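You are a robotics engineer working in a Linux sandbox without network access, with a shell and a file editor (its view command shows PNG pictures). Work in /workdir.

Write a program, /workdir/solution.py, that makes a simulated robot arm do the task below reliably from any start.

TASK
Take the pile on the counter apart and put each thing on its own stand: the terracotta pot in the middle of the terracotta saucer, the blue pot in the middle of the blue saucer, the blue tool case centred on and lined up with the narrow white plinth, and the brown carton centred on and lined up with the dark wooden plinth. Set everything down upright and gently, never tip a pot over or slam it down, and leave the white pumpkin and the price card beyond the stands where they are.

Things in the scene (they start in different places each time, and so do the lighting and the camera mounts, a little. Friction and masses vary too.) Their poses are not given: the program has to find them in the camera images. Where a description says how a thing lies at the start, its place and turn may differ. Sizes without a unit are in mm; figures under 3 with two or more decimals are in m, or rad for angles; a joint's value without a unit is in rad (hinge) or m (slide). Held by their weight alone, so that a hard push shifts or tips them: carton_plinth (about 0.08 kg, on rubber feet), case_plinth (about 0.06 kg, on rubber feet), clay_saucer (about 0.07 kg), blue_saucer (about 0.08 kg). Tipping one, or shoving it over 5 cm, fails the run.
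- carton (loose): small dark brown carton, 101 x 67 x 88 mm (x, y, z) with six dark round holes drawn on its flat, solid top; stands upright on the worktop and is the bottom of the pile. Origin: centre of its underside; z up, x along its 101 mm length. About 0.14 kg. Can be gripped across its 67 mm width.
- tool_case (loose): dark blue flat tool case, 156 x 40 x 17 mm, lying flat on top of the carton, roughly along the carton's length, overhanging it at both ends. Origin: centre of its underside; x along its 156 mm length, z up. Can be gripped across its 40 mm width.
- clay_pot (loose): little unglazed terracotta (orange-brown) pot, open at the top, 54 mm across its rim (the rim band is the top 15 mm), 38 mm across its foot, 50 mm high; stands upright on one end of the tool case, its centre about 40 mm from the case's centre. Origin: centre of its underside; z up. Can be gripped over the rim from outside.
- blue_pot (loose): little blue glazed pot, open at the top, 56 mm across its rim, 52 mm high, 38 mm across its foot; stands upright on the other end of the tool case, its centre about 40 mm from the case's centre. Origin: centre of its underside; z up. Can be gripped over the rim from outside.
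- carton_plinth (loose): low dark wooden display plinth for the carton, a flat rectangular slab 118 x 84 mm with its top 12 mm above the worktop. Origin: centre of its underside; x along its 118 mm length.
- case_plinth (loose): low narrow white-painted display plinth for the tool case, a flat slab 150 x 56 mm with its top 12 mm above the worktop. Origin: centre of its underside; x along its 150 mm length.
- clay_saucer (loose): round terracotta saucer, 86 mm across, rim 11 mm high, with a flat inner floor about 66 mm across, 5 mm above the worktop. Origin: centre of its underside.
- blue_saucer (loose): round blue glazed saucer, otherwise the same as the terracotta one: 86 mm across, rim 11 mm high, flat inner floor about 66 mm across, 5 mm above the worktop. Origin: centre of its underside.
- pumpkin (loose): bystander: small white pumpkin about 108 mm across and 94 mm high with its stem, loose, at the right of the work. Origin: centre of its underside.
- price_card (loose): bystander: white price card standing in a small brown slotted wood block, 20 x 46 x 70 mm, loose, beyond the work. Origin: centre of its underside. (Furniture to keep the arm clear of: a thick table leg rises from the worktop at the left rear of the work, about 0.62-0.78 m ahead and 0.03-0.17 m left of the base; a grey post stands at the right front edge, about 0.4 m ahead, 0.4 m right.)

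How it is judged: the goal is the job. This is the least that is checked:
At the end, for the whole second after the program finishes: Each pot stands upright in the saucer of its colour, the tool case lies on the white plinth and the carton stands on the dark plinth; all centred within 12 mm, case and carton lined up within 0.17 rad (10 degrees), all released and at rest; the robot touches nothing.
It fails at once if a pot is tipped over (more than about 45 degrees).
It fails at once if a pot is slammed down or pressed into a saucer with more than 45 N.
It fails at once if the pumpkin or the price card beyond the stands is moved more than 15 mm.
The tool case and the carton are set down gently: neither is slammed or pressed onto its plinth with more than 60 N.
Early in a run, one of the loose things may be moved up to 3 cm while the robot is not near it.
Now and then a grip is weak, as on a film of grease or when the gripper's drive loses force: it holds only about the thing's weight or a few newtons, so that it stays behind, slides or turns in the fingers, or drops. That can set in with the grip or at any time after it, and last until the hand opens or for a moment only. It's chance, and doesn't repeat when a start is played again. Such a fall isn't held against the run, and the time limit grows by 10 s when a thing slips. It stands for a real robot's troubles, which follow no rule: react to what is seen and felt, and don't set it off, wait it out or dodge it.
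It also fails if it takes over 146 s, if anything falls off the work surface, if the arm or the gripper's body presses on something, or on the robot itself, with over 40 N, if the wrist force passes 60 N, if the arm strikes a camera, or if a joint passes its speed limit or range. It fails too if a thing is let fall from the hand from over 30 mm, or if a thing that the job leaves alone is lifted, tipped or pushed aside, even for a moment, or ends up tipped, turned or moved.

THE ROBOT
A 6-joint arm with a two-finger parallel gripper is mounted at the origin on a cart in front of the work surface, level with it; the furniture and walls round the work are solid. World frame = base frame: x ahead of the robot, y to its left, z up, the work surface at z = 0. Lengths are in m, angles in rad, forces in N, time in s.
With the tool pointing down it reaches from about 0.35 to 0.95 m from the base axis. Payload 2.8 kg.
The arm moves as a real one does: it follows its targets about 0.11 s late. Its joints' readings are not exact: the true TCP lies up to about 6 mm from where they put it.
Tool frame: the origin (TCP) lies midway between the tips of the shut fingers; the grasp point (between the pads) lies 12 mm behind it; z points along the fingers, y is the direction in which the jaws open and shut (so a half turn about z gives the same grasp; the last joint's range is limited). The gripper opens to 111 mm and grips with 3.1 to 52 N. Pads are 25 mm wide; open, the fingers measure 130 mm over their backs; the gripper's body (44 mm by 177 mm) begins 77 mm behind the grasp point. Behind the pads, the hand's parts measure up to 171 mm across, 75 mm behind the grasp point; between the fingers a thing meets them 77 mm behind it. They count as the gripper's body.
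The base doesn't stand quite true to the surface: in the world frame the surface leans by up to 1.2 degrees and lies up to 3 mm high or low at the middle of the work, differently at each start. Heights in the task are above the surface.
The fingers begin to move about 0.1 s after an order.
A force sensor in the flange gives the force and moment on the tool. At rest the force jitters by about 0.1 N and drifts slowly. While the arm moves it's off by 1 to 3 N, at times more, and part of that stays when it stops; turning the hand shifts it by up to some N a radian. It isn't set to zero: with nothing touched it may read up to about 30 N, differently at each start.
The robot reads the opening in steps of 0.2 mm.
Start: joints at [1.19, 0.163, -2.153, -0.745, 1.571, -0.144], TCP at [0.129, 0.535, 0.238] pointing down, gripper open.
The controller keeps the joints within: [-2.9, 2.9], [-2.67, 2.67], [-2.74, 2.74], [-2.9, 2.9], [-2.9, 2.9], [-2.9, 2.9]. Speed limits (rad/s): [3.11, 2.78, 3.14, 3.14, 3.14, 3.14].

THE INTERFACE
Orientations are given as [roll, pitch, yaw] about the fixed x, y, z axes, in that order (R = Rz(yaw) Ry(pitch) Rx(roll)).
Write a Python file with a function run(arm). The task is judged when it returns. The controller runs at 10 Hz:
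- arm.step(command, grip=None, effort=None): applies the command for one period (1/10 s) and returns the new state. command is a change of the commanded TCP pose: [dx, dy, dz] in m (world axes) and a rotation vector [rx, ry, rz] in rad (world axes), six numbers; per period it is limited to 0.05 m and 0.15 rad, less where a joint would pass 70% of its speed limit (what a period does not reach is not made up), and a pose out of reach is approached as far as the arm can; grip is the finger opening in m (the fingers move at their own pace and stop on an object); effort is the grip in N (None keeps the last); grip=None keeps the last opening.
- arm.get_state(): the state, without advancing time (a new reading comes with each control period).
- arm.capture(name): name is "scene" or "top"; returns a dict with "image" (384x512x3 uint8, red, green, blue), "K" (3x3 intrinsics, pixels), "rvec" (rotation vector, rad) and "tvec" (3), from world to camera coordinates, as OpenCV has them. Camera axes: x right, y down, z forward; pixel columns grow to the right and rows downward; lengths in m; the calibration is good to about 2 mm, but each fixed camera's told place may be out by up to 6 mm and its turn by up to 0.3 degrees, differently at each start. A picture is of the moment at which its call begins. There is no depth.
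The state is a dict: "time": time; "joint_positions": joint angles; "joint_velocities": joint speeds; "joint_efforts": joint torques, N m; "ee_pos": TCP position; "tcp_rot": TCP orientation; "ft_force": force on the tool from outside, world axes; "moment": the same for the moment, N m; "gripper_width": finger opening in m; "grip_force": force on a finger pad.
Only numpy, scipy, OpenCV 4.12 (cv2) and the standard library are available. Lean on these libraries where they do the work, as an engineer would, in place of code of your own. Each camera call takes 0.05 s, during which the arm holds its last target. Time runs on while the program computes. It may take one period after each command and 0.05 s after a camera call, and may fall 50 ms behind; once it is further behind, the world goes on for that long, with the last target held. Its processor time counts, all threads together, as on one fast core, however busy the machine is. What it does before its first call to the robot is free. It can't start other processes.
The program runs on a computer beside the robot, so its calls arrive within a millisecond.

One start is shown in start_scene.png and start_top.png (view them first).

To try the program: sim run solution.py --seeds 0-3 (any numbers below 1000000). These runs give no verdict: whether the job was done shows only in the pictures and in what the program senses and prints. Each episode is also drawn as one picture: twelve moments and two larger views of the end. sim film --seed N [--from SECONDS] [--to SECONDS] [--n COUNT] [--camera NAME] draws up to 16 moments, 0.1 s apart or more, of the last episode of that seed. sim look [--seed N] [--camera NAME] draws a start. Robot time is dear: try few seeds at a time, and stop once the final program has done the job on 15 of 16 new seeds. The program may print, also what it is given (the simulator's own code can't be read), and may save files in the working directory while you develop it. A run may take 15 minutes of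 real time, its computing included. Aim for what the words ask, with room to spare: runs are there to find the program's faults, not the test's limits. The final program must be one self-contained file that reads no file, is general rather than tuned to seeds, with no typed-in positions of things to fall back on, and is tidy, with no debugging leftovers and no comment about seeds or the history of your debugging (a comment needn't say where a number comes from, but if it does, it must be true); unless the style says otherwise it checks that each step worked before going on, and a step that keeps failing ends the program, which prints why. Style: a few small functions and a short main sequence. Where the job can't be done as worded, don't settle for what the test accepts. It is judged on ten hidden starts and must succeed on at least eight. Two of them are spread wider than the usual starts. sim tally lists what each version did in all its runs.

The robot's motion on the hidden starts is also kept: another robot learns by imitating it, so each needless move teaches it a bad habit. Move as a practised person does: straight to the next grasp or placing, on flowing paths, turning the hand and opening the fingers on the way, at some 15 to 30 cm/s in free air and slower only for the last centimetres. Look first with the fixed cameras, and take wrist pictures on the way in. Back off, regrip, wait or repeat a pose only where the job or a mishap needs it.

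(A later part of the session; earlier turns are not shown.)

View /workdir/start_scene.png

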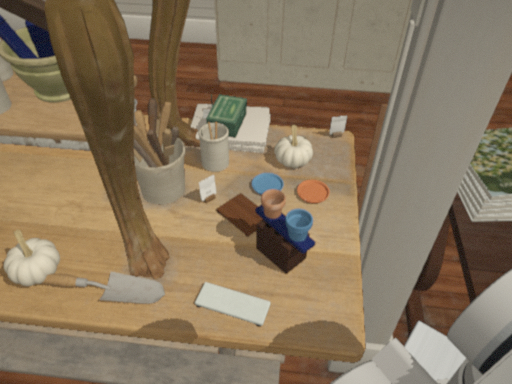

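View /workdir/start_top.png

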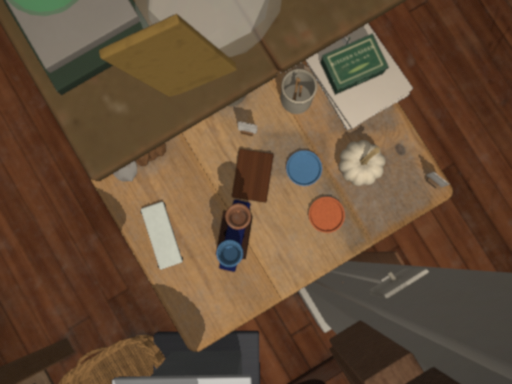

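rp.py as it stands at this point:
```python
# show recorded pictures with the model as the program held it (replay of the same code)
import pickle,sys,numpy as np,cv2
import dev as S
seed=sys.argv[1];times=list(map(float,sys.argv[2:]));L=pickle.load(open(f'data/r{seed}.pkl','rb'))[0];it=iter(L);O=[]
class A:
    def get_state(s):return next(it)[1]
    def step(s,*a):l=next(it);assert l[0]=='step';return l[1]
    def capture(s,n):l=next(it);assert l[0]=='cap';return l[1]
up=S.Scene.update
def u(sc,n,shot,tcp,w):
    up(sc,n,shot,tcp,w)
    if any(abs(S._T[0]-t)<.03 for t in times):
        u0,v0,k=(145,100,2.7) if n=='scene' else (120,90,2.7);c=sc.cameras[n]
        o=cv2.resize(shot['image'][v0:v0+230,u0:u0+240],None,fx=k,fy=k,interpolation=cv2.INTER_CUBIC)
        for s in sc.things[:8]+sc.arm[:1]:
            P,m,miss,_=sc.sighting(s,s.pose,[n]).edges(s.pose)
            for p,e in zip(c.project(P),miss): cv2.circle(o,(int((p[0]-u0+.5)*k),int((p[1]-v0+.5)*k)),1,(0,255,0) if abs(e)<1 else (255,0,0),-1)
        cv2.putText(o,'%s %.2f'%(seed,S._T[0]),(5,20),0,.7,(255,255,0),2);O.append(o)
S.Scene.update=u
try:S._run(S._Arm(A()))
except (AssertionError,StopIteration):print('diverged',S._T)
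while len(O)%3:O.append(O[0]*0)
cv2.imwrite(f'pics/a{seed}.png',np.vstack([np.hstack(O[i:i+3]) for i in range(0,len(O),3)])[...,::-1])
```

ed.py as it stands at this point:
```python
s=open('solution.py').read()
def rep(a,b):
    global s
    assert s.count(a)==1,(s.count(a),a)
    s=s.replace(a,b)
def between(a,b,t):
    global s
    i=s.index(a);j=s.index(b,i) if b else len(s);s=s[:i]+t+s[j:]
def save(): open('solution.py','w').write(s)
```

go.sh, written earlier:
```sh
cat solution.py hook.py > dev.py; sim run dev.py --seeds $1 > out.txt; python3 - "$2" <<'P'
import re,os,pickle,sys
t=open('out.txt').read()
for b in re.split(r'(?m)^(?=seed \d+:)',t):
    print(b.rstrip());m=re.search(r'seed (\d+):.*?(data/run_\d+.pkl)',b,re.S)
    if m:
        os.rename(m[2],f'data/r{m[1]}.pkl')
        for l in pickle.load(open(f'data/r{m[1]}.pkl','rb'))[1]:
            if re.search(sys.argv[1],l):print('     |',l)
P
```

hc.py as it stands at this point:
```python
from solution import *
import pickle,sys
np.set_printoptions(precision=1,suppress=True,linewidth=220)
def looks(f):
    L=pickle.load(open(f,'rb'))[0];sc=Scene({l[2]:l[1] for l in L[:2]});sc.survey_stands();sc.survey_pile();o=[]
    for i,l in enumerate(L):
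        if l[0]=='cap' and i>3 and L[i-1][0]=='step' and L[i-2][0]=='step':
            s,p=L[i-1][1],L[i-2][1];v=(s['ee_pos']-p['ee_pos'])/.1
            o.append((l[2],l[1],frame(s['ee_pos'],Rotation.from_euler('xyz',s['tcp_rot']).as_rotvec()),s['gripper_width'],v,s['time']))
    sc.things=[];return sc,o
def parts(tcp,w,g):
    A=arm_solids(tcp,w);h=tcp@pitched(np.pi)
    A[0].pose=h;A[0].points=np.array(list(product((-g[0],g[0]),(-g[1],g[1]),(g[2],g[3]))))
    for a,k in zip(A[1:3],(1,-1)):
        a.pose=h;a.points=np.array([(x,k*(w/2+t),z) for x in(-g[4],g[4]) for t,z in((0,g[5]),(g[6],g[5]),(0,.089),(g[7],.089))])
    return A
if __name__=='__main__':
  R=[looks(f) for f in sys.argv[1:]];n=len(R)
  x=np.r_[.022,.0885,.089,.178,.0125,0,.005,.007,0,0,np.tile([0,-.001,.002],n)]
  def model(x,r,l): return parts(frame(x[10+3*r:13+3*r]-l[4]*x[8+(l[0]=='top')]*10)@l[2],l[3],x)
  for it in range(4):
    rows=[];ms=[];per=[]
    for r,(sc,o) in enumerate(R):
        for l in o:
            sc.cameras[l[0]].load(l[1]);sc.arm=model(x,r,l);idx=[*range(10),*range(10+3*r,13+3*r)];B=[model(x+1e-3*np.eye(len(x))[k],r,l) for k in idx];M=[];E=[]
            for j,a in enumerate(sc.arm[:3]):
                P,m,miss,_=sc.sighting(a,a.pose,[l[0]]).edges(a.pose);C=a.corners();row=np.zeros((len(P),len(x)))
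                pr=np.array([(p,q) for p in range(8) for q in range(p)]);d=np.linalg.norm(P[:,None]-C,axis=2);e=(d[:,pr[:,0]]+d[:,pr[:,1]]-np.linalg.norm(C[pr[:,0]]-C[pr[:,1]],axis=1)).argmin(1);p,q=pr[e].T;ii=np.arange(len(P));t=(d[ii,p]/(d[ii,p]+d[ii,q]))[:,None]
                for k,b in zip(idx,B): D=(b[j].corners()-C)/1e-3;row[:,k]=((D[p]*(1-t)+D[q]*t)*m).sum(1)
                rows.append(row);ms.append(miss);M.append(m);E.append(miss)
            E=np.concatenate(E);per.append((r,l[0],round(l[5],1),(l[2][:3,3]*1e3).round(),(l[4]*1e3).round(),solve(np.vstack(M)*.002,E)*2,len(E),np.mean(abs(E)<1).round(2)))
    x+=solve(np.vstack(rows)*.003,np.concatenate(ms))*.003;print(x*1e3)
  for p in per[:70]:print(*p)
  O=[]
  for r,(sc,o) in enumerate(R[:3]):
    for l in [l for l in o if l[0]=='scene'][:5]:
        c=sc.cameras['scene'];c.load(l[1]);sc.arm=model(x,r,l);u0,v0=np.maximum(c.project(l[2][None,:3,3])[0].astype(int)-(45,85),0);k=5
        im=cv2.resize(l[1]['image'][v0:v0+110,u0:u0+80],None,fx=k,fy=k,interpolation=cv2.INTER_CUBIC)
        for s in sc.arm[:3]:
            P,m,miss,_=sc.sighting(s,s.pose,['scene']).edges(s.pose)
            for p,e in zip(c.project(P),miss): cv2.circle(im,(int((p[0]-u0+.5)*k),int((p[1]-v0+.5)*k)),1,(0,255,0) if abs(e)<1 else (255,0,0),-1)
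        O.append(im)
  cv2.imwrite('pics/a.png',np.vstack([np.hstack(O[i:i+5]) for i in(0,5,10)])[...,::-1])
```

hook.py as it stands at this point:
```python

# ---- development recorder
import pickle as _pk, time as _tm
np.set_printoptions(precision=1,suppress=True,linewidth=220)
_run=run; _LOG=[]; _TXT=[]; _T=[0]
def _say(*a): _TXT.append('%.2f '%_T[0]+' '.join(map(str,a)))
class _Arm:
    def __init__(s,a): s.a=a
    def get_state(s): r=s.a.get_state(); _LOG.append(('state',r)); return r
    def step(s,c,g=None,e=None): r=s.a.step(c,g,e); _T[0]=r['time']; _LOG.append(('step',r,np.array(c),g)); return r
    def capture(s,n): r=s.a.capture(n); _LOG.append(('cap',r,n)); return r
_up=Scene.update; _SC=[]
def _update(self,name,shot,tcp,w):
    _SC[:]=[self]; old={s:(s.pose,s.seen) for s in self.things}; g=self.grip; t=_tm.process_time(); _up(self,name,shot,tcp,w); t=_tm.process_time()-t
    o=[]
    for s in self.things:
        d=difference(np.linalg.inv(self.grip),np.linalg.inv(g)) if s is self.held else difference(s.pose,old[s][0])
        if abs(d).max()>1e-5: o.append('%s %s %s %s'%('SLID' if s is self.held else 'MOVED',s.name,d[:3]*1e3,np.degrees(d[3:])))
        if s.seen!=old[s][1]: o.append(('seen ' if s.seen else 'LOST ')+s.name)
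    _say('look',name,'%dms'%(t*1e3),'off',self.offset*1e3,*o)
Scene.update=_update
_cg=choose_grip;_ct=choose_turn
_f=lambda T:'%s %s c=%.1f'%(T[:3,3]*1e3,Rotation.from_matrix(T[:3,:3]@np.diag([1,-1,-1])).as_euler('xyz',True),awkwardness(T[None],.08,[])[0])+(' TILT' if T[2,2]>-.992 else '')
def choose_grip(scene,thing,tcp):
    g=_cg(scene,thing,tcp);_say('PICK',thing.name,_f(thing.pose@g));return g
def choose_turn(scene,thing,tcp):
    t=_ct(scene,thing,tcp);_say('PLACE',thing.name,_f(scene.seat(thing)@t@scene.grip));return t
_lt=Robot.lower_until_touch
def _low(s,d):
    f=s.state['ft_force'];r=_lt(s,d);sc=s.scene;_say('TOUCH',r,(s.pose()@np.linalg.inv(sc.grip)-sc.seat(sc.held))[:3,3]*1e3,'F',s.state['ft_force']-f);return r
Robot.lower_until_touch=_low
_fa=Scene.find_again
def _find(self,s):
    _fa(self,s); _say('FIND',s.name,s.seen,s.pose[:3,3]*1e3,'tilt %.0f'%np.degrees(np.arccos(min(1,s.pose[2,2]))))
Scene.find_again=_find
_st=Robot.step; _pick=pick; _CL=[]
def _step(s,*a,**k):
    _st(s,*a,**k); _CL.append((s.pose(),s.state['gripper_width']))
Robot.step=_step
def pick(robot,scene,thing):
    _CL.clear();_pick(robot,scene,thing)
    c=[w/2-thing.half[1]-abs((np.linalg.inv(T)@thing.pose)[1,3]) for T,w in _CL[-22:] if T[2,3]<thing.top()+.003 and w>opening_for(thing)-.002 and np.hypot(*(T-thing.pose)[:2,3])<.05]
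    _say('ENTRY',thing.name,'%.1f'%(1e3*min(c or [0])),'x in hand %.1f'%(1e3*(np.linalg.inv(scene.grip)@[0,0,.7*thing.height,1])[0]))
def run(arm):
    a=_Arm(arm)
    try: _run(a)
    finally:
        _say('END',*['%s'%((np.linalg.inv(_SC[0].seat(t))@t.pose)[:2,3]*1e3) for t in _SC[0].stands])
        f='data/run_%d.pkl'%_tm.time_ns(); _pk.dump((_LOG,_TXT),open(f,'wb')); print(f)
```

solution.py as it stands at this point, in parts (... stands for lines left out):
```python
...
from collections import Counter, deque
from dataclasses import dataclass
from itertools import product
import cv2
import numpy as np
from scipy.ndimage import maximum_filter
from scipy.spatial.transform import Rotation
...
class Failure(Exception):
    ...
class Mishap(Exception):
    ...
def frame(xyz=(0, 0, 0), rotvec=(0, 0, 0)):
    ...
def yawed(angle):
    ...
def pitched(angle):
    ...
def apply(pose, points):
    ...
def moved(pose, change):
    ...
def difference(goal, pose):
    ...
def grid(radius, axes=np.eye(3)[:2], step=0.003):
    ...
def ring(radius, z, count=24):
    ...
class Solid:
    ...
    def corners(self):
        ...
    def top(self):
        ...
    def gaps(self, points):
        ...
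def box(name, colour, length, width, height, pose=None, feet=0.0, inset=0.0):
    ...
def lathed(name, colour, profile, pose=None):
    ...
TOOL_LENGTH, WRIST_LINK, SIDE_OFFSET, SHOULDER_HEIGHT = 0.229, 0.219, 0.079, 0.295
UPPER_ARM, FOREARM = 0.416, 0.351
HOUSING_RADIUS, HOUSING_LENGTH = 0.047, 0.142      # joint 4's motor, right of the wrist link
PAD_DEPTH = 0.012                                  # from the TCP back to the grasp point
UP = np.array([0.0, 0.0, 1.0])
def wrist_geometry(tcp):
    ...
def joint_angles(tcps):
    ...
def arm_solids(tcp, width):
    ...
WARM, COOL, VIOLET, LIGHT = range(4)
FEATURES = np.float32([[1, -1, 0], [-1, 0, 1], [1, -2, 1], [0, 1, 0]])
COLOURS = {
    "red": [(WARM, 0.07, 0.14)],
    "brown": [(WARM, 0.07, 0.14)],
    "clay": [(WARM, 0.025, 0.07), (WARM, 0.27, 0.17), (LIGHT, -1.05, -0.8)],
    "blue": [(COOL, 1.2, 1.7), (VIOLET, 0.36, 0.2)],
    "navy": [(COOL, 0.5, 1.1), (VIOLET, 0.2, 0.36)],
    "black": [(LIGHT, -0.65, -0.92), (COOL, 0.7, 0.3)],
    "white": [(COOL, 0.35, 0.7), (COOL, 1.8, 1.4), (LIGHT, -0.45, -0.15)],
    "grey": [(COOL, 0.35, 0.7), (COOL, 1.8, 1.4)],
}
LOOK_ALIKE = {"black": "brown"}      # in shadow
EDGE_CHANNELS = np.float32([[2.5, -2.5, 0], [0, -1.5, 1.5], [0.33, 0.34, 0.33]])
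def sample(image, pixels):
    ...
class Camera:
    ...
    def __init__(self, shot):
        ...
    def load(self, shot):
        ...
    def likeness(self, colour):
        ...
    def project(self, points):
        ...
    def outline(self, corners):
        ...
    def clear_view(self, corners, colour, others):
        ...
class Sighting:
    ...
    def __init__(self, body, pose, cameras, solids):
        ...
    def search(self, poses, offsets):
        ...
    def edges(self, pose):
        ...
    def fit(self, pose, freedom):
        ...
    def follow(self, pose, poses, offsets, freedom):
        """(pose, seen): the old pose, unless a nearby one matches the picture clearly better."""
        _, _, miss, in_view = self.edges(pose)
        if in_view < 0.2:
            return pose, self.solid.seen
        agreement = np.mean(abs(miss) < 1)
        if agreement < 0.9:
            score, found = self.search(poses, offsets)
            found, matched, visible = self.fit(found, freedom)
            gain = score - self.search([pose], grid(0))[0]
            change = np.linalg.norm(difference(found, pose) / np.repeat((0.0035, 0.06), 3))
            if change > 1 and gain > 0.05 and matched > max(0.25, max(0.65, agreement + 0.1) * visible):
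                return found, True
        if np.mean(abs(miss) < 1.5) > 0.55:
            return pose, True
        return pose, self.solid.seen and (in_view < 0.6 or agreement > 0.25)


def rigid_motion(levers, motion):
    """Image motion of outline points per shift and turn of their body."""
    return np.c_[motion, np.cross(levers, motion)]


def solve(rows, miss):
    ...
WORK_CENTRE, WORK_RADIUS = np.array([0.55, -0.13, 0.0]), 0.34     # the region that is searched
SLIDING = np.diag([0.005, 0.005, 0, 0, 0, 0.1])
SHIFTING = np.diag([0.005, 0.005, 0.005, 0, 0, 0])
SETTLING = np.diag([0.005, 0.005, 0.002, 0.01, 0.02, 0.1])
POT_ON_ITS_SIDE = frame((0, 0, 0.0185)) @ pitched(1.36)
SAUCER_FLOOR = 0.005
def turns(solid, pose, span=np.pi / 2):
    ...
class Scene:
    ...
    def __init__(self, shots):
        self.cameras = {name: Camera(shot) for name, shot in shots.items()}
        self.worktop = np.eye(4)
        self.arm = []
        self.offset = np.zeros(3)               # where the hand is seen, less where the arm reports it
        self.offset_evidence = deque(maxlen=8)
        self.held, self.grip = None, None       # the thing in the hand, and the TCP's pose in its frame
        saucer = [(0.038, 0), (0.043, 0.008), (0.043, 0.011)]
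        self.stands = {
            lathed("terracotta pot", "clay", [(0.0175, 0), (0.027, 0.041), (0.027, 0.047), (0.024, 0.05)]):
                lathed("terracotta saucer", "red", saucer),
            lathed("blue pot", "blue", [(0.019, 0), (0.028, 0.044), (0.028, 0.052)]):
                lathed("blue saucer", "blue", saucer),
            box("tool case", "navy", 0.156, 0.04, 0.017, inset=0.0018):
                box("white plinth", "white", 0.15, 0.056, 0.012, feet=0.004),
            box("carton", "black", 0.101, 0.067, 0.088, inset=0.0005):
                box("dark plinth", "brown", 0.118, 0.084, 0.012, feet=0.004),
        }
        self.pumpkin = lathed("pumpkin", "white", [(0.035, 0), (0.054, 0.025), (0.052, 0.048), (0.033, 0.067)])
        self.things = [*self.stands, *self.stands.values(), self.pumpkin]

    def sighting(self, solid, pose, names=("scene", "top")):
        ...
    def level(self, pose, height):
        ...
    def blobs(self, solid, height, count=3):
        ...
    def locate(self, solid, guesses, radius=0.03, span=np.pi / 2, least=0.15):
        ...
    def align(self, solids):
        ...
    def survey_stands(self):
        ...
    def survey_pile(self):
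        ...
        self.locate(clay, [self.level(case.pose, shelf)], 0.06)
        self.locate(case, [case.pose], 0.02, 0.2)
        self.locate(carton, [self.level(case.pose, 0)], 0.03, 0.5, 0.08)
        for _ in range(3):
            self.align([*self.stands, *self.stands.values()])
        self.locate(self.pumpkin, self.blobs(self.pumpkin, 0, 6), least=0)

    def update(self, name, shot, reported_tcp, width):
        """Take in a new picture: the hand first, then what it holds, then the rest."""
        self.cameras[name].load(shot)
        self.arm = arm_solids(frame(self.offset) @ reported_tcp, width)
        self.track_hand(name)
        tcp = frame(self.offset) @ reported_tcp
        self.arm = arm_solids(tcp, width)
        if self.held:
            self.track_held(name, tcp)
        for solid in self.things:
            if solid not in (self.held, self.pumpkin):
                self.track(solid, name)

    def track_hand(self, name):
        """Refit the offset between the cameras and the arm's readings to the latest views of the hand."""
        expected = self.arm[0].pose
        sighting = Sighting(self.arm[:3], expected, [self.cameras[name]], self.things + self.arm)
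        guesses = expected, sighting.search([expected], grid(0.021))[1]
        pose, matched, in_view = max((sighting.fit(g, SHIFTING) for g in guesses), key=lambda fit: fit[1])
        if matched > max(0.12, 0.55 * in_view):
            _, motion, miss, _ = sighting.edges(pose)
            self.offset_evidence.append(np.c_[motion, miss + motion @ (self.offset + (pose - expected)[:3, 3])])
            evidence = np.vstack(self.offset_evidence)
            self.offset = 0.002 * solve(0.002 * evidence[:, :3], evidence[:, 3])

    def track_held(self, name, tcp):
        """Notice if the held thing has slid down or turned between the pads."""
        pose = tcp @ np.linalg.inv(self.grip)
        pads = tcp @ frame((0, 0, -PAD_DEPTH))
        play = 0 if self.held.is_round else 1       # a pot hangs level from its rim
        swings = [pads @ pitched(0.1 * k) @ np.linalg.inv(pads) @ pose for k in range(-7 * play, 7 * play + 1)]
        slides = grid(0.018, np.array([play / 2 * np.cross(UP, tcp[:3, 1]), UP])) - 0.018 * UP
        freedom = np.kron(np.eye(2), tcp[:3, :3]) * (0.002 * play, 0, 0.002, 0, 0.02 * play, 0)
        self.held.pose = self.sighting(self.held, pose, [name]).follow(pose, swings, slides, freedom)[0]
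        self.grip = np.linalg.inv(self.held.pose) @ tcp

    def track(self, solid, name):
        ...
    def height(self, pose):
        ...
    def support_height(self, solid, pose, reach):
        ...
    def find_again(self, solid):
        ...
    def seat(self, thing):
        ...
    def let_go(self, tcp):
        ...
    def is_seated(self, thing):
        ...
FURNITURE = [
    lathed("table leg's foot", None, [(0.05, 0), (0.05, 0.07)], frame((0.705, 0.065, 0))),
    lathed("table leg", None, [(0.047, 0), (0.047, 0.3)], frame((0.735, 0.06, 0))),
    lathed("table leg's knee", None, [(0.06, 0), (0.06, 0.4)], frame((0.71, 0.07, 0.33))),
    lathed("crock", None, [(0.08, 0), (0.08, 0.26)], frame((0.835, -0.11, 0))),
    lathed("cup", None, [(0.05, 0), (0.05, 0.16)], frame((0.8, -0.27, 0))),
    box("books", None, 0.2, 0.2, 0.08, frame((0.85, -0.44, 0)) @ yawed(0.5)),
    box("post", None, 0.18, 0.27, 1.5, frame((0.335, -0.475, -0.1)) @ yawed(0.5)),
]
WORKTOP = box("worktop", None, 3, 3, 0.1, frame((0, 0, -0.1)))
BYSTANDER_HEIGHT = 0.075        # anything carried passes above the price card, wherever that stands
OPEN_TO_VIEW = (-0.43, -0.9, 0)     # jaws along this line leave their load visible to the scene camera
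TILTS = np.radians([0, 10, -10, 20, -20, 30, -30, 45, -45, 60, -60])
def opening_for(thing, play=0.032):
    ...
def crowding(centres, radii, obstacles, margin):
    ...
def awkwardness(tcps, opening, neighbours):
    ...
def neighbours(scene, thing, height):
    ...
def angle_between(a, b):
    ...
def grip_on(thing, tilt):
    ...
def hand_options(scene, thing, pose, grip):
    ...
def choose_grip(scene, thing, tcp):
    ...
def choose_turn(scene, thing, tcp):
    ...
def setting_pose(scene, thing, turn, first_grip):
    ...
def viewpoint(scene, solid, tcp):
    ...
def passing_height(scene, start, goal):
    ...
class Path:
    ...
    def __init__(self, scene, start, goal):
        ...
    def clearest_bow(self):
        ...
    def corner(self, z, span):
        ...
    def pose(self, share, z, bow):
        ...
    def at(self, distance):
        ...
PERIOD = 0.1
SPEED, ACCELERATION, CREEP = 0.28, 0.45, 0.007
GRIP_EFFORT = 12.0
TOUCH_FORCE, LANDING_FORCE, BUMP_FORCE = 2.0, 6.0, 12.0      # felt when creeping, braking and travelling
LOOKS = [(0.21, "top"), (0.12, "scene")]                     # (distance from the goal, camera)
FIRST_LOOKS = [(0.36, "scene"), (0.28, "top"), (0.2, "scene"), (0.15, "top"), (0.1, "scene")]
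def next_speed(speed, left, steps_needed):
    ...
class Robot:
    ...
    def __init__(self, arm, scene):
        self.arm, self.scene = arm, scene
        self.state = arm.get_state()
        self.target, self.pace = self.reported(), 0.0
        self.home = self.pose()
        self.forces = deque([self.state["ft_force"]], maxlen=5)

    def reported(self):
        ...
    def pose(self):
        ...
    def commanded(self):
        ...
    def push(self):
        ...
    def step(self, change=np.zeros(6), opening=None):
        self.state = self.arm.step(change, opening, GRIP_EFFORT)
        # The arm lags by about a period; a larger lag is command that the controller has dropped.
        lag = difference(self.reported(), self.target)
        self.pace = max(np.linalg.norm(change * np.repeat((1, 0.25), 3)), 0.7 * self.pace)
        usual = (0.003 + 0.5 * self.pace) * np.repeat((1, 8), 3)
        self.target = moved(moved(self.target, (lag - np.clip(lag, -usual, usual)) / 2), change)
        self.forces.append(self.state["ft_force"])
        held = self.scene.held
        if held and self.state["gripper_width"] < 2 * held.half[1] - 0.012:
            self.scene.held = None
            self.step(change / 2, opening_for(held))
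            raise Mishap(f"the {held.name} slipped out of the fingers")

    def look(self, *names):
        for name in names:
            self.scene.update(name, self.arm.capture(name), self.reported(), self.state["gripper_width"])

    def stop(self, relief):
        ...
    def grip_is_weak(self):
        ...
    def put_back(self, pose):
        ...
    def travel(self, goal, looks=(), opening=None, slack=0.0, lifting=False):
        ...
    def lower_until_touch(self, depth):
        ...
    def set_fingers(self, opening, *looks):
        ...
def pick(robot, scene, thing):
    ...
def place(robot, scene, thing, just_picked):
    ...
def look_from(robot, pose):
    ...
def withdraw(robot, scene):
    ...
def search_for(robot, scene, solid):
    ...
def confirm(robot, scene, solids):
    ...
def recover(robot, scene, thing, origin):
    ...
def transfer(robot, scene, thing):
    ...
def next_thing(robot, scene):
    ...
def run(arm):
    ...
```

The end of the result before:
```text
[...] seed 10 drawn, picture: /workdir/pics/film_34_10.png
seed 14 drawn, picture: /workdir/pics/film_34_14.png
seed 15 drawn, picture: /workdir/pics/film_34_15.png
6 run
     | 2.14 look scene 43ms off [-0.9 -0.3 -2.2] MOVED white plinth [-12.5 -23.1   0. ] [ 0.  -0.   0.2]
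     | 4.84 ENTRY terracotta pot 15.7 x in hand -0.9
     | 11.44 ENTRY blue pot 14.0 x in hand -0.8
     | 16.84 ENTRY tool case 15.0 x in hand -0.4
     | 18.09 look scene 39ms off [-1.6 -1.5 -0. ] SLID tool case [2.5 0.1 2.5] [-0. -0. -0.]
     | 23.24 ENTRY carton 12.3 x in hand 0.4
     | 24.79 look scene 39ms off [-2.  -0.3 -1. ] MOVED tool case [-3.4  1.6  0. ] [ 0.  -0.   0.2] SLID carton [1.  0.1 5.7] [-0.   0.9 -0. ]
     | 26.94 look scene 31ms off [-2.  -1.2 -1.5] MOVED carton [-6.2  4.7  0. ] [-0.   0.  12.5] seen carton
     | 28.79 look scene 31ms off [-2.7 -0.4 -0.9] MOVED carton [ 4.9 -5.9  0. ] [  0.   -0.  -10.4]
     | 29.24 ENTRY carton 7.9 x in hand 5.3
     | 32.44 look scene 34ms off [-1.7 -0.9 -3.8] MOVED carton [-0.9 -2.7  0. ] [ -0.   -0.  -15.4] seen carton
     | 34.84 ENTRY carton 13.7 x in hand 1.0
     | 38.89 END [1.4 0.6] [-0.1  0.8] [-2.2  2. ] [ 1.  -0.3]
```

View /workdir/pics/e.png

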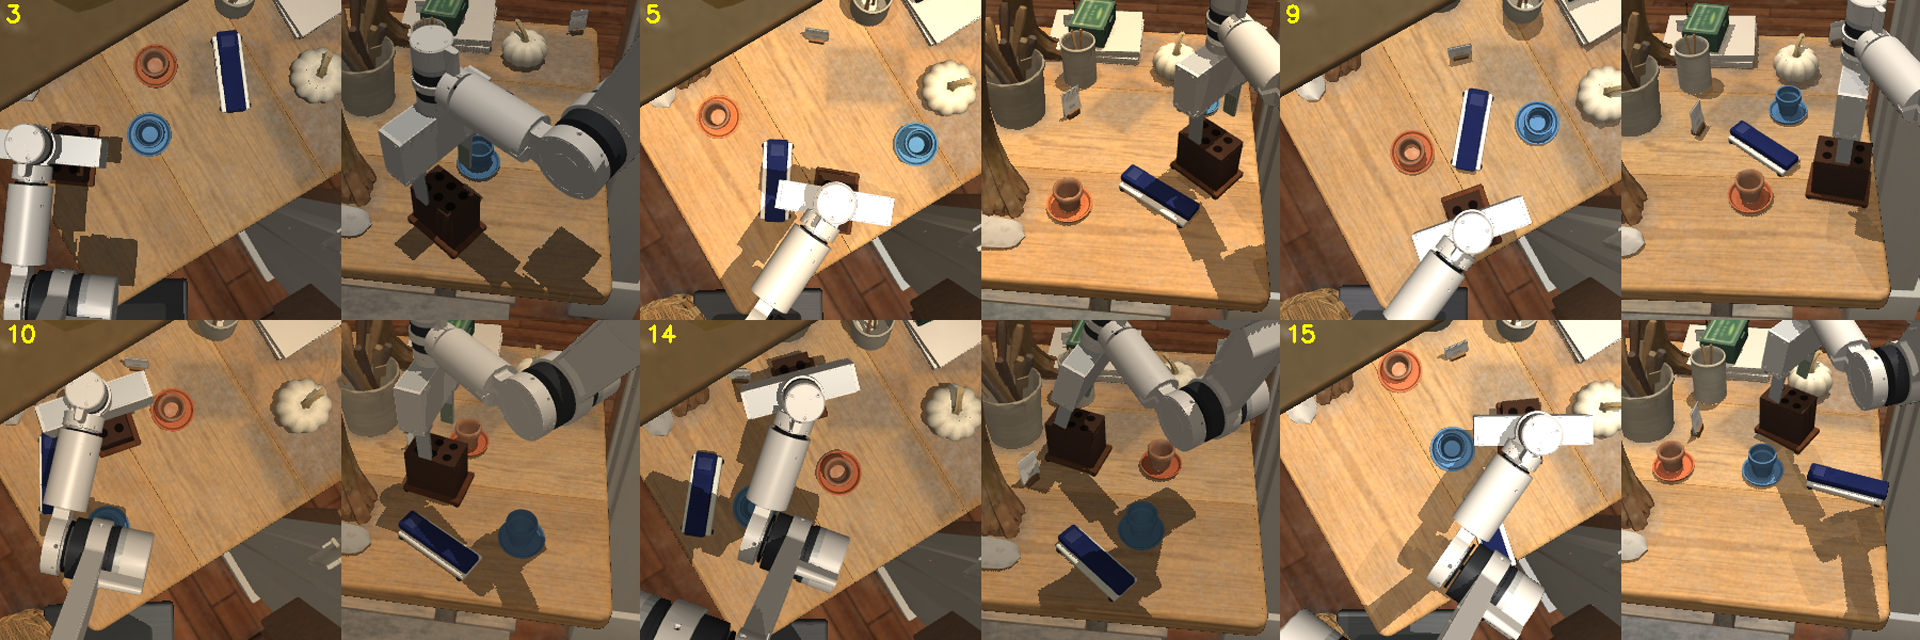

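```bash
cd /workdir; python3 - <<'E'
import pickle
print(*[l for l in pickle.load(open(f'data/r15.pkl','rb'))[1] if 'look' in l or 'TOUCH' in l],sep='\n')
E
python3 rp.py 15 2.14 18.09 24.79 26.94 32.44 17.64 24.44 38.89
```

View /workdir/pics/a15.png

```text
2.14 look scene 43ms off [-0.9 -0.3 -2.2] MOVED white plinth [-12.5 -23.1   0. ] [ 0.  -0.   0.2]
2.49 look top 22ms off [-0.8 -0.3 -2.9]
2.84 look scene 24ms off [-1.  -1.3 -2.5]
3.09 look top 36ms off [-0.9 -1.2 -2.7]
3.34 look scene 23ms off [-1.  -1.6 -2.3]
4.39 look scene 23ms off [-1.  -1.7 -2.1]
6.24 look top 19ms off [-1.1 -1.8 -2.2]
6.59 look scene 47ms off [-1.2 -2.  -2.2]
8.14 TOUCH None [1.4 0.5 2.6] F [-2.7  1.   9.8]
8.44 look scene 39ms off [-1.4 -2.  -2.1] seen terracotta pot
9.39 look top 21ms off [-1.4 -2.  -2.1]
9.84 look scene 38ms off [-1.5 -2.  -1.8]
10.99 look scene 35ms off [-1.6 -2.3 -1.4]
12.24 look top 23ms off [-1.9 -2.1 -1.1]
12.69 look scene 35ms off [-1.9 -2.1 -0.6]
14.14 look scene 23ms off [-2.  -2.2 -0.4] seen blue pot
14.79 look top 36ms off [-1.8 -2.  -0.3]
15.14 look scene 23ms off [-2.  -1.9  0.3]
16.39 look scene 31ms off [-2.  -1.9  0.1]
17.64 look top 38ms off [-1.8 -1.8 -0.1]
18.09 look scene 39ms off [-1.6 -1.5 -0. ] SLID tool case [2.5 0.1 2.5] [-0. -0. -0.]
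19.94 TOUCH None [ 0.7 -0.3 -1.4] F [-2.3  2.  12.9]
20.24 look scene 46ms off [-1.4 -1.9 -0.7] seen tool case
21.29 look top 31ms off [-1.4 -2.4 -1.6]
21.64 look scene 44ms off [-1.5 -2.5 -1. ]
22.79 look scene 34ms off [-1.1 -3.1 -2.1]
24.44 look top 39ms off [-1.9 -1.2 -0.9]
24.79 look scene 39ms off [-2.  -0.3 -1. ] MOVED tool case [-3.4  1.6  0. ] [ 0.  -0.   0.2] SLID carton [1.  0.1 5.7] [-0.   0.9 -0. ]
26.64 TOUCH None [ 0.8 -0.2 -0.5] F [-2.5  2.5  8.8]
26.94 look scene 31ms off [-2.  -1.2 -1.5] MOVED carton [-6.2  4.7  0. ] [-0.   0.  12.5] seen carton
27.09 look top 19ms off [-2.3 -1.1 -1.3]
27.64 look scene 39ms off [-2.3 -1.3 -1.7]
28.79 look scene 31ms off [-2.7 -0.4 -0.9] MOVED carton [ 4.9 -5.9  0. ] [  0.   -0.  -10.4]
29.54 look top 24ms off [-2.1 -0.6 -2.2]
30.09 look scene 31ms off [-2.  -0.3 -3.6]
32.14 TOUCH None [ 0.8 -0.2 -2.8] F [-2.2  1.3  8.7]
32.44 look scene 34ms off [-1.7 -0.9 -3.8] MOVED carton [-0.9 -2.7  0. ] [ -0.   -0.  -15.4] seen carton
32.59 look top 34ms off [-1.6 -1.  -3.6]
33.24 look scene 19ms off [-1.6 -1.  -3.9]
34.39 look scene 22ms off [-1.6 -1.1 -3.6]
35.24 look top 27ms off [-1.7 -0.9 -3.2]
35.69 look scene 20ms off [-1.8 -1.  -3.5]
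37.34 TOUCH None [ 1.  -0.3  0.2] F [-3.2  2.3  9.6]
37.64 look scene 31ms off [-2.  -0.9 -3.1] seen carton
38.89 look scene 19ms off [-2.1 -0.9 -2.9]
38.89 look top 23ms off [-2.2 -1.  -3.1]
Done: each thing is on its stand.
```

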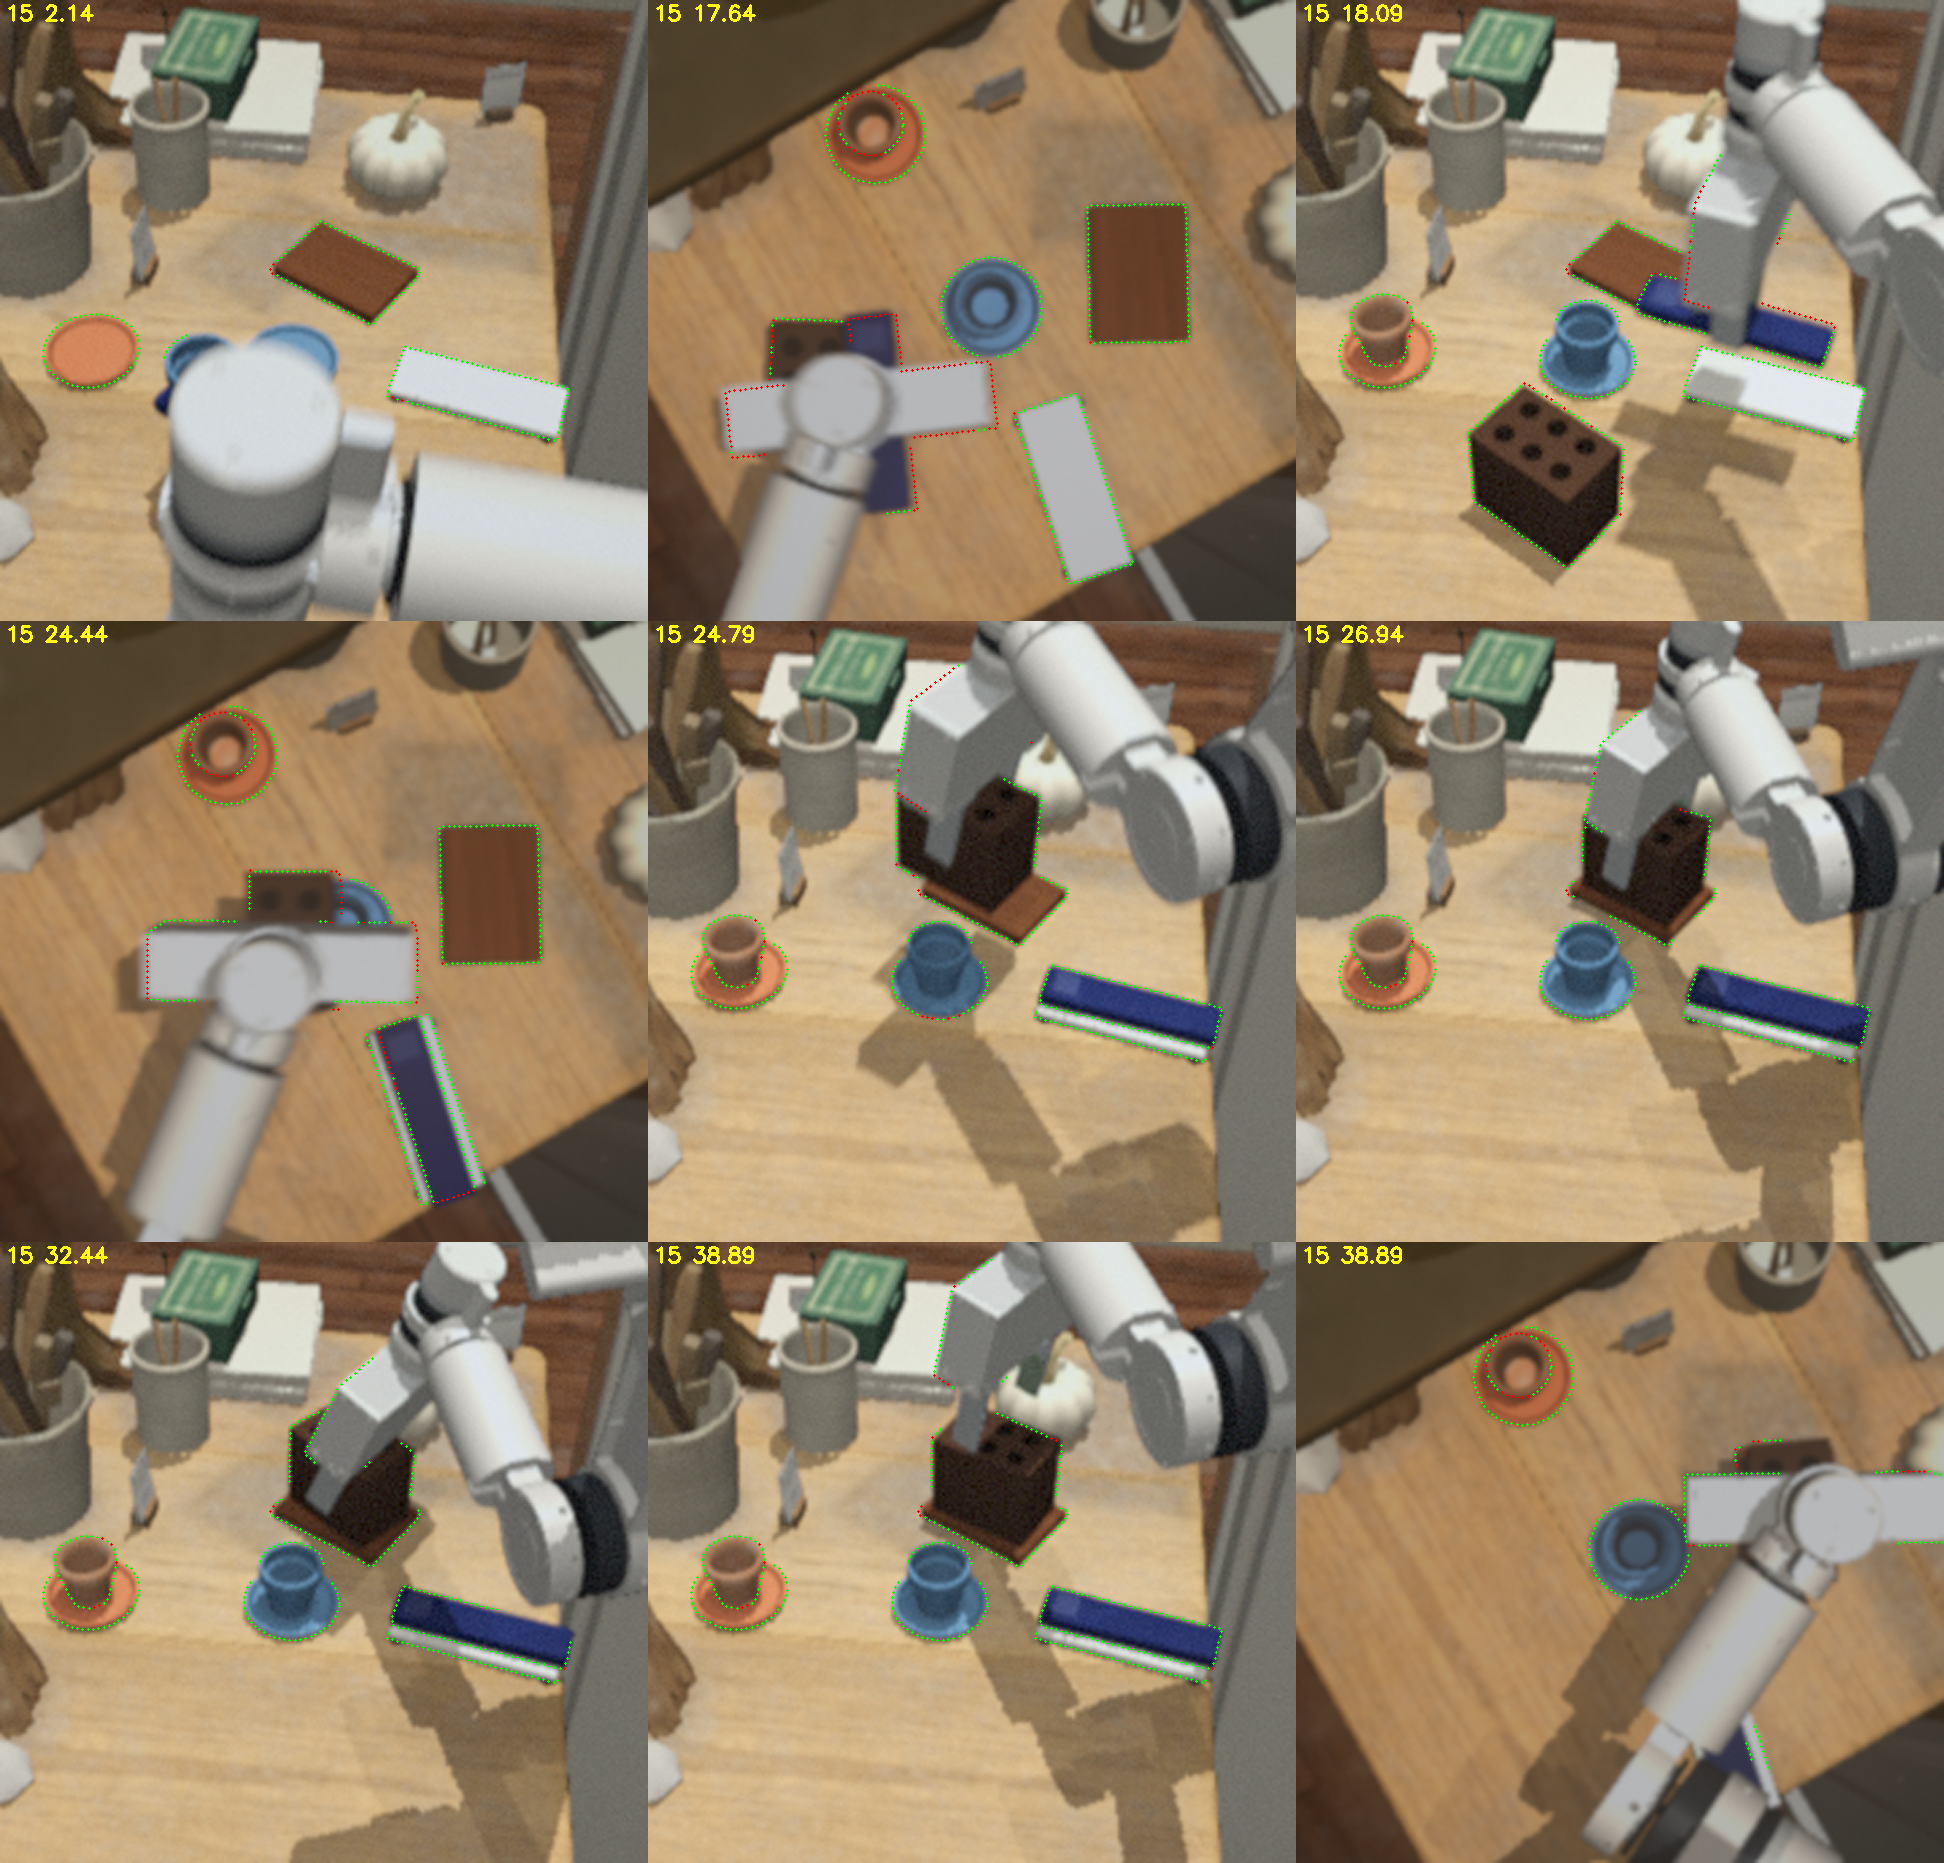

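```bash
cd /workdir; sed -i 's/x=np.r_\[.022,.0885,.089,.178,.0125,0,.005,.007,0,0,np.tile(\[0,-.001,.002\],n)\]/x=np.r_[.022,.0885,.095,.185,.0125,0,.0074,.0125,0,0,np.tile([0,-.001,-.003],n)]/; s/x+=solve(np.vstack(rows)\*.003,np.concatenate(ms))\*.003;print(x\*1e3)/W=.003*(np.arange(len(x))>7);x+=solve(np.vstack(rows)*W,np.concatenate(ms))*W\n  print(x[8:]*1e3)/; /^  O=\[\]/,$d' hc.py; OMP_NUM_THREADS=1 python3 hc.py data/r15.pkl | head -28; for s in 3 9 10 14 12 6; do OMP_NUM_THREADS=1 python3 hc.py data/r$s.pkl | sed -n 1p; done
```

```text
[ 0.9  0.9 -1.  -2.4 -2.3]
0 scene 2.1 [304. 237. 240.] [ 142. -241.    1.] [ 1.5  0.4 -1.4] 45 0.49
0 top 2.5 [348. 165. 244.] [ 145. -238.   24.] [ 1.5  0.  -1.1] 81 0.69
0 scene 2.8 [386.  91. 242.] [ 119. -236.  -17.] [ 0.5 -0.8  0.1] 109 0.86
0 top 3.1 [415.  44. 242.] [ 126. -189.   12.] [ 1.5  0.7 -3.1] 117 0.56
0 scene 3.3 [441.   2. 229.] [ 107. -148.  -68.] [ 0.8 -1.4 -0.4] 121 0.72
0 scene 4.4 [452. -12. 133.] [ -2.   2. -15.] [ 0.7 -0.9 -1.2] 113 0.86
0 top 6.2 [ 626. -109.  215.] [296.  47.   2.] [0.8 0.3 0.5] 85 0.58
0 scene 6.6 [697. -69. 173.] [ 157.  123. -238.] [ 1.1 -1.5  0.9] 78 0.62
0 scene 8.4 [712. -56.  35.] [ 0.  0. -0.] [ 0.2 -0.3  0.2] 62 0.9
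0 top 9.4 [701. -58. 156.] [-90. -24. 265.] [ 0.3  0.9 -0.1] 76 0.28
0 scene 9.8 [597. -78. 194.] [-268.   41.   13.] [ 0.4 -1.6  0.1] 103 0.52
0 scene 11.0 [530.  -9. 130.] [ 0. -1. -7.] [ 0.6 -1.1 -0.6] 115 0.79
0 top 12.2 [538. -50. 189.] [  54. -242.   71.] [0.9 1.4 0. ] 82 0.67
0 scene 12.7 [ 556. -144.  153.] [  30. -154. -221.] [ 0.7 -1.2  0.4] 109 0.7
0 scene 14.1 [ 558. -156.   29.] [-0.  0. -0.] [-0.5 -0.6 -1.1] 98 0.74
0 top 14.8 [ 559. -157.   74.] [  0.  -1. 179.] [-0.2  0.7 -0. ] 71 0.96
0 scene 15.1 [ 544. -128.  133.] [-86. 202. 143.] [ 0.1 -1.5  1.3] 104 0.65
0 scene 16.4 [491. -10.  95.] [ 1.  4. -2.] [-0.1 -0.4 -0.4] 94 0.91
0 top 17.6 [465. -76. 123.] [-105. -241.   -9.] [0.5 2.  1.1] 76 0.75
0 scene 18.1 [ 424. -180.  123.] [ -89. -261.    4.] [0.7 0.5 0.1] 55 0.76
0 scene 20.2 [ 402. -227.   15.] [-0.  0. -0.] [-0.6  0.9 -0.9] 52 0.9
0 top 21.3 [ 430. -172.  124.] [ 93. 266.  23.] [-1.3  0.3  0.7] 73 0.53
0 scene 21.6 [464. -94. 125.] [113. 252.   2.] [ 0.4 -1.6  0.6] 74 0.69
0 scene 22.8 [493. -13.  44.] [  1.   9. -12.] [-0.  -0.2 -0.4] 78 0.91
0 top 24.4 [ 537. -127.  150.] [  92. -264.   -6.] [-0.3  1.4  0.3] 82 0.8
0 scene 24.8 [ 567. -208.  149.] [  97. -265.   -3.] [-0.6  1.1 -1.9] 73 0.6
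0 scene 26.9 [ 588. -286.   53.] [-0.  0. -0.] [-0.6  0.5 -0.7] 62 0.79
[-0.1 -0.2  0.8 -3.2 -1.8]
[ 0.2  0.4  2.5  0.6 -1.8]
[-0.2 -0.1  1.3  0.2 -5.7]
[-0.  -0.2 -0.9  4.3 -3.5]
[ 0.1 -0.   1.  -0.1 -4.5]
[-0.1  0.1  3.  -2.4 -4.1]
```

```bash
cd /workdir; python3 - <<'E'
from ed import *
rep('''        self.offset_evidence = deque(maxlen=8)
''','''        self.blur = 0.0                         # time by which motion blur sets a moving outline back
        self.offset_evidence = deque(maxlen=10)
''')
between('    def update','        if self.held:','''    def update(self, name, shot, reported_tcp, velocity, width):
        """Take in a new picture: the hand first, then what it holds, then the rest."""
        self.cameras[name].load(shot)
        self.arm = arm_solids(frame(self.offset - self.blur * velocity) @ reported_tcp, width)
        self.track_hand(name, velocity)
        tcp = frame(self.offset - self.blur * velocity) @ reported_tcp
        self.arm = arm_solids(tcp, width)
''')
rep('def track_hand(self, name):','def track_hand(self, name, velocity):')
between('            self.offset_evidence.append','    def track_held','''            shift = self.offset - self.blur * velocity + (pose - expected)[:3, 3]
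            self.offset_evidence.append(np.c_[motion, -motion @ velocity, miss + motion @ shift])
            evidence, play = np.vstack(self.offset_evidence), np.array([0.002, 0.002, 0.002, 0.003])
            estimate = play * solve(play * evidence[:, :4], evidence[:, 4])
            self.offset, self.blur = estimate[:3], estimate[3]

''')
between('        agreement = np.mean','def rigid_motion','''        agreement = np.mean(abs(miss) < 1)
        if agreement < 0.9:
            near, far = self.fit(pose, freedom / 4), self.fit(self.search(poses, offsets)[1], freedom)
            found, matched, visible = far if far[1] > 1.15 * near[1] + 0.03 else near
            gain = self.search([found], grid(0))[0] - self.search([pose], grid(0))[0]
            change = np.linalg.norm(difference(found, pose) / np.repeat((0.004, 0.06), 3))
            if matched > 0.65 * visible and change < 1:
                return pose, True
            if gain > 0.03 and change > 1 and matched > max(0.25, max(0.65, agreement + 0.1) * visible):
                return found, True
        if np.mean(abs(miss) < 1.5) > 0.55:
            return pose, True
        return pose, self.solid.seen and (in_view < 0.6 or agreement > 0.25)


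''')
rep('''        self.state = self.arm.step(change, opening, GRIP_EFFORT)
''','''        before, self.state = self.state, self.arm.step(change, opening, GRIP_EFFORT)
        self.velocity = (self.state["ee_pos"] - before["ee_pos"]) / (self.state["time"] - before["time"])
''')
rep('self.target, self.pace = self.reported(), 0.0','self.target, self.pace, self.velocity = self.reported(), 0.0, np.zeros(3)')
rep('''            self.scene.update(name, self.arm.capture(name), self.reported(), self.state["gripper_width"])''','''            shot = self.arm.capture(name)
            self.scene.update(name, shot, self.reported(), self.velocity, self.state["gripper_width"])''')
save()
for f in('hook.py','rp.py'):
    h=open(f).read().replace('tcp,w)','tcp,v,w)').replace("self.offset*1e3,","self.offset*1e3,'%.0f'%(self.blur*1e3),");open(f,'w').write(h)
E
cat > inj.py <<'E'

# development fault injection: open the fingers once per named thing, part way through the carry
_DROP=DROPS; _n=[0]; _as=_Arm.step
def _istep(s,c,g=None,e=None):
    h=_SC and _SC[0].held
    _n[0]=_n[0]+1 if h else 0
    if h and _DROP.get(h.name)==_n[0]: g=2*h.half[1]+.006; _say('INJECT',h.name)
    if h and _DROP.get(h.name,-9)+2==_n[0]: g=0.; del _DROP[h.name]
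    return _as(s,c,g,e)
_Arm.step=_istep
E
sed -i 's|cat solution.py hook.py > dev.py;|cat solution.py hook.py > dev.py; [ -n "$3" ] \&\& sed "s/DROPS/$3/" inj.py >> dev.py;|' go.sh
bash go.sh 15 'MOVED|SLID|LOST|FIND|END|^[2-4]\.|TOUCH'; bash go.sh 2,4 'INJ|PICK|MOVED|SLID|LOST|FIND|END' "{'tool case':9,'carton':10}"
```

```text

seed 15: ran (31.15 s, 0.4 s of it while the program computed)
  peaks (forces smoothed over 0.04 s; joint_speed as a share of its limit): {'wrist_N': 16.22, 'joint_speed': 0.39}
  printed:
    5.5 s: the grip went weak at lift-off
    Done: each thing is on its stand.
    data/run_1799218232190766885.pkl
seed 15 drawn, picture: /workdir/pics/film_35_15.png
1 run
     | 2.15 look scene 50ms off [-0.8 -0.3 -2.2] 0 MOVED white plinth [-12.5 -23.2   0. ] [-0.  -0.   0.2]
     | 2.50 look top 23ms off [-0.7 -0.4 -2.7] 0
     | 2.85 look scene 22ms off [-1.2 -0.8 -2.6] -2
     | 3.10 look top 39ms off [-1.1 -0.7 -2.8] -2
     | 3.35 look scene 23ms off [-0.9 -1.6 -2.4] 1
     | 4.40 look scene 23ms off [-0.8 -2.  -2.4] 2
     | 4.85 ENTRY terracotta pot 15.8 x in hand -1.2
     | 4.85 PLACE terracotta pot [710.2 -58.7  29.9] [  1.5 -10.6  14.3] c=1.8 TILT
     | 10.55 TOUCH None [ 0.2  0.7 -4.8] F [-0.2  0.4  2.1]
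     | 22.10 TOUCH None [ 1.  -0.2  0.7] F [-3.6  2.3 16.9]
     | 29.75 END [0.2 0.6] [-0.3  1. ] [ 0.9 -0.4] [1.2 0.3]

seed 2: stopped at 24.67 s: the force at the wrist passed 60 N (24.67 s, 0.78 s of it while the program computed)
  peaks (forces smoothed over 0.04 s; joint_speed as a share of its limit): {'wrist_N': 63.94, 'joint_speed': 0.42}
  printed:
    18.3 s: the tool case slipped out of the fingers
    data/run_1799218284566296220.pkl
     | 0.00 PICK terracotta pot [468.7 -90.5 125.1] [  1.    0.6 -22.8] c=0.0
     | 2.81 look top 54ms off [ 1.1  0.8 -1.1] 0 MOVED terracotta saucer [ 9.2 27.5  0. ] [0. 0. 0.]
     | 8.06 PICK blue pot [547.8 -94.3 126. ] [  1.1   0.4 -13.4] c=0.0
     | 14.26 PICK tool case [508.5 -93.9  93. ] [ 1.2  0.2 -4. ] c=0.0
     | 17.61 INJECT tool case
     | 20.46 look scene 47ms off [ 1.2  0.8 -3. ] 4 MOVED tool case [20.7 -4.1  0. ] [-0.   0.  -2.7] seen tool case
     | 20.46 look top 46ms off [ 1.2  0.9 -2.8] 4 MOVED tool case [-3.5  7.8  0. ] [ 0.   0.  -0.1]
     | 20.46 FIND tool case True [ 418.  -186.4    9.2] tilt 1
     | 20.46 PICK tool case [ 418.  -186.5   14.2] [ 1.1  0.3 -9.4] c=0.0
     | 24.57 END [-0.7  1.3] [1.1 0.5] [15.3  6.8] [-140.9  -47.6]
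seed 4: stopped at 28.77 s: the force at the wrist passed 60 N (28.77 s, 0.75 s of it while the program computed)
  peaks (forces smoothed over 0.04 s; joint_speed as a share of its limit): {'wrist_N': 65.48, 'joint_speed': 0.43}
  printed:
    12.4 s: the grip went weak at lift-off
    19.6 s: the grip went weak at lift-off
    22.1 s: the tool case slipped out of the fingers
    data/run_1799218282955575150.pkl
seed 2 drawn, picture: /workdir/pics/film_37_2.png
seed 4 drawn, picture: /workdir/pics/film_37_4.png
2 run
     | 0.00 PICK terracotta pot [ 494.8 -138.5  125. ] [ -1.1   0.5 -19.4] c=0.0
     | 4.80 look scene 41ms off [-2.4 -1.3 -4.8] -1 MOVED dark plinth [-9.1 16.9  0. ] [-0.  -0.   0.1]
     | 8.65 PICK blue pot [ 573.5 -127.5  124.9] [ -1.    0.7 -14.6] c=0.0
     | 12.45 PICK blue pot [ 573.5 -127.5  124.9] [ -1.    0.7 -14.6] c=0.0
     | 16.45 PICK tool case [ 532.7 -134.2   92.3] [-0.7  0.9  6.1] c=0.0
     | 19.65 PICK tool case [ 532.7 -134.2   92.3] [-0.7  0.9  6.1] c=0.0
     | 21.50 INJECT tool case
     | 24.35 look scene 59ms off [-2.8 -0.7 -5. ] -1 MOVED tool case [ 6.1 -6.3  0. ] [-0.   0.   3.1] seen tool case
     | 24.35 FIND tool case True [ 524.1 -278.5   12.9] tilt 1
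     | 24.35 PICK carton [ 535.4 -134.7   38.5] [-0.7  1.   6.6] c=0.0
     | 28.25 INJECT carton
     | 28.70 END [0.6 0.2] [0.8 0.2] [2.3 4.2] [ -5.1 -72.9]
```

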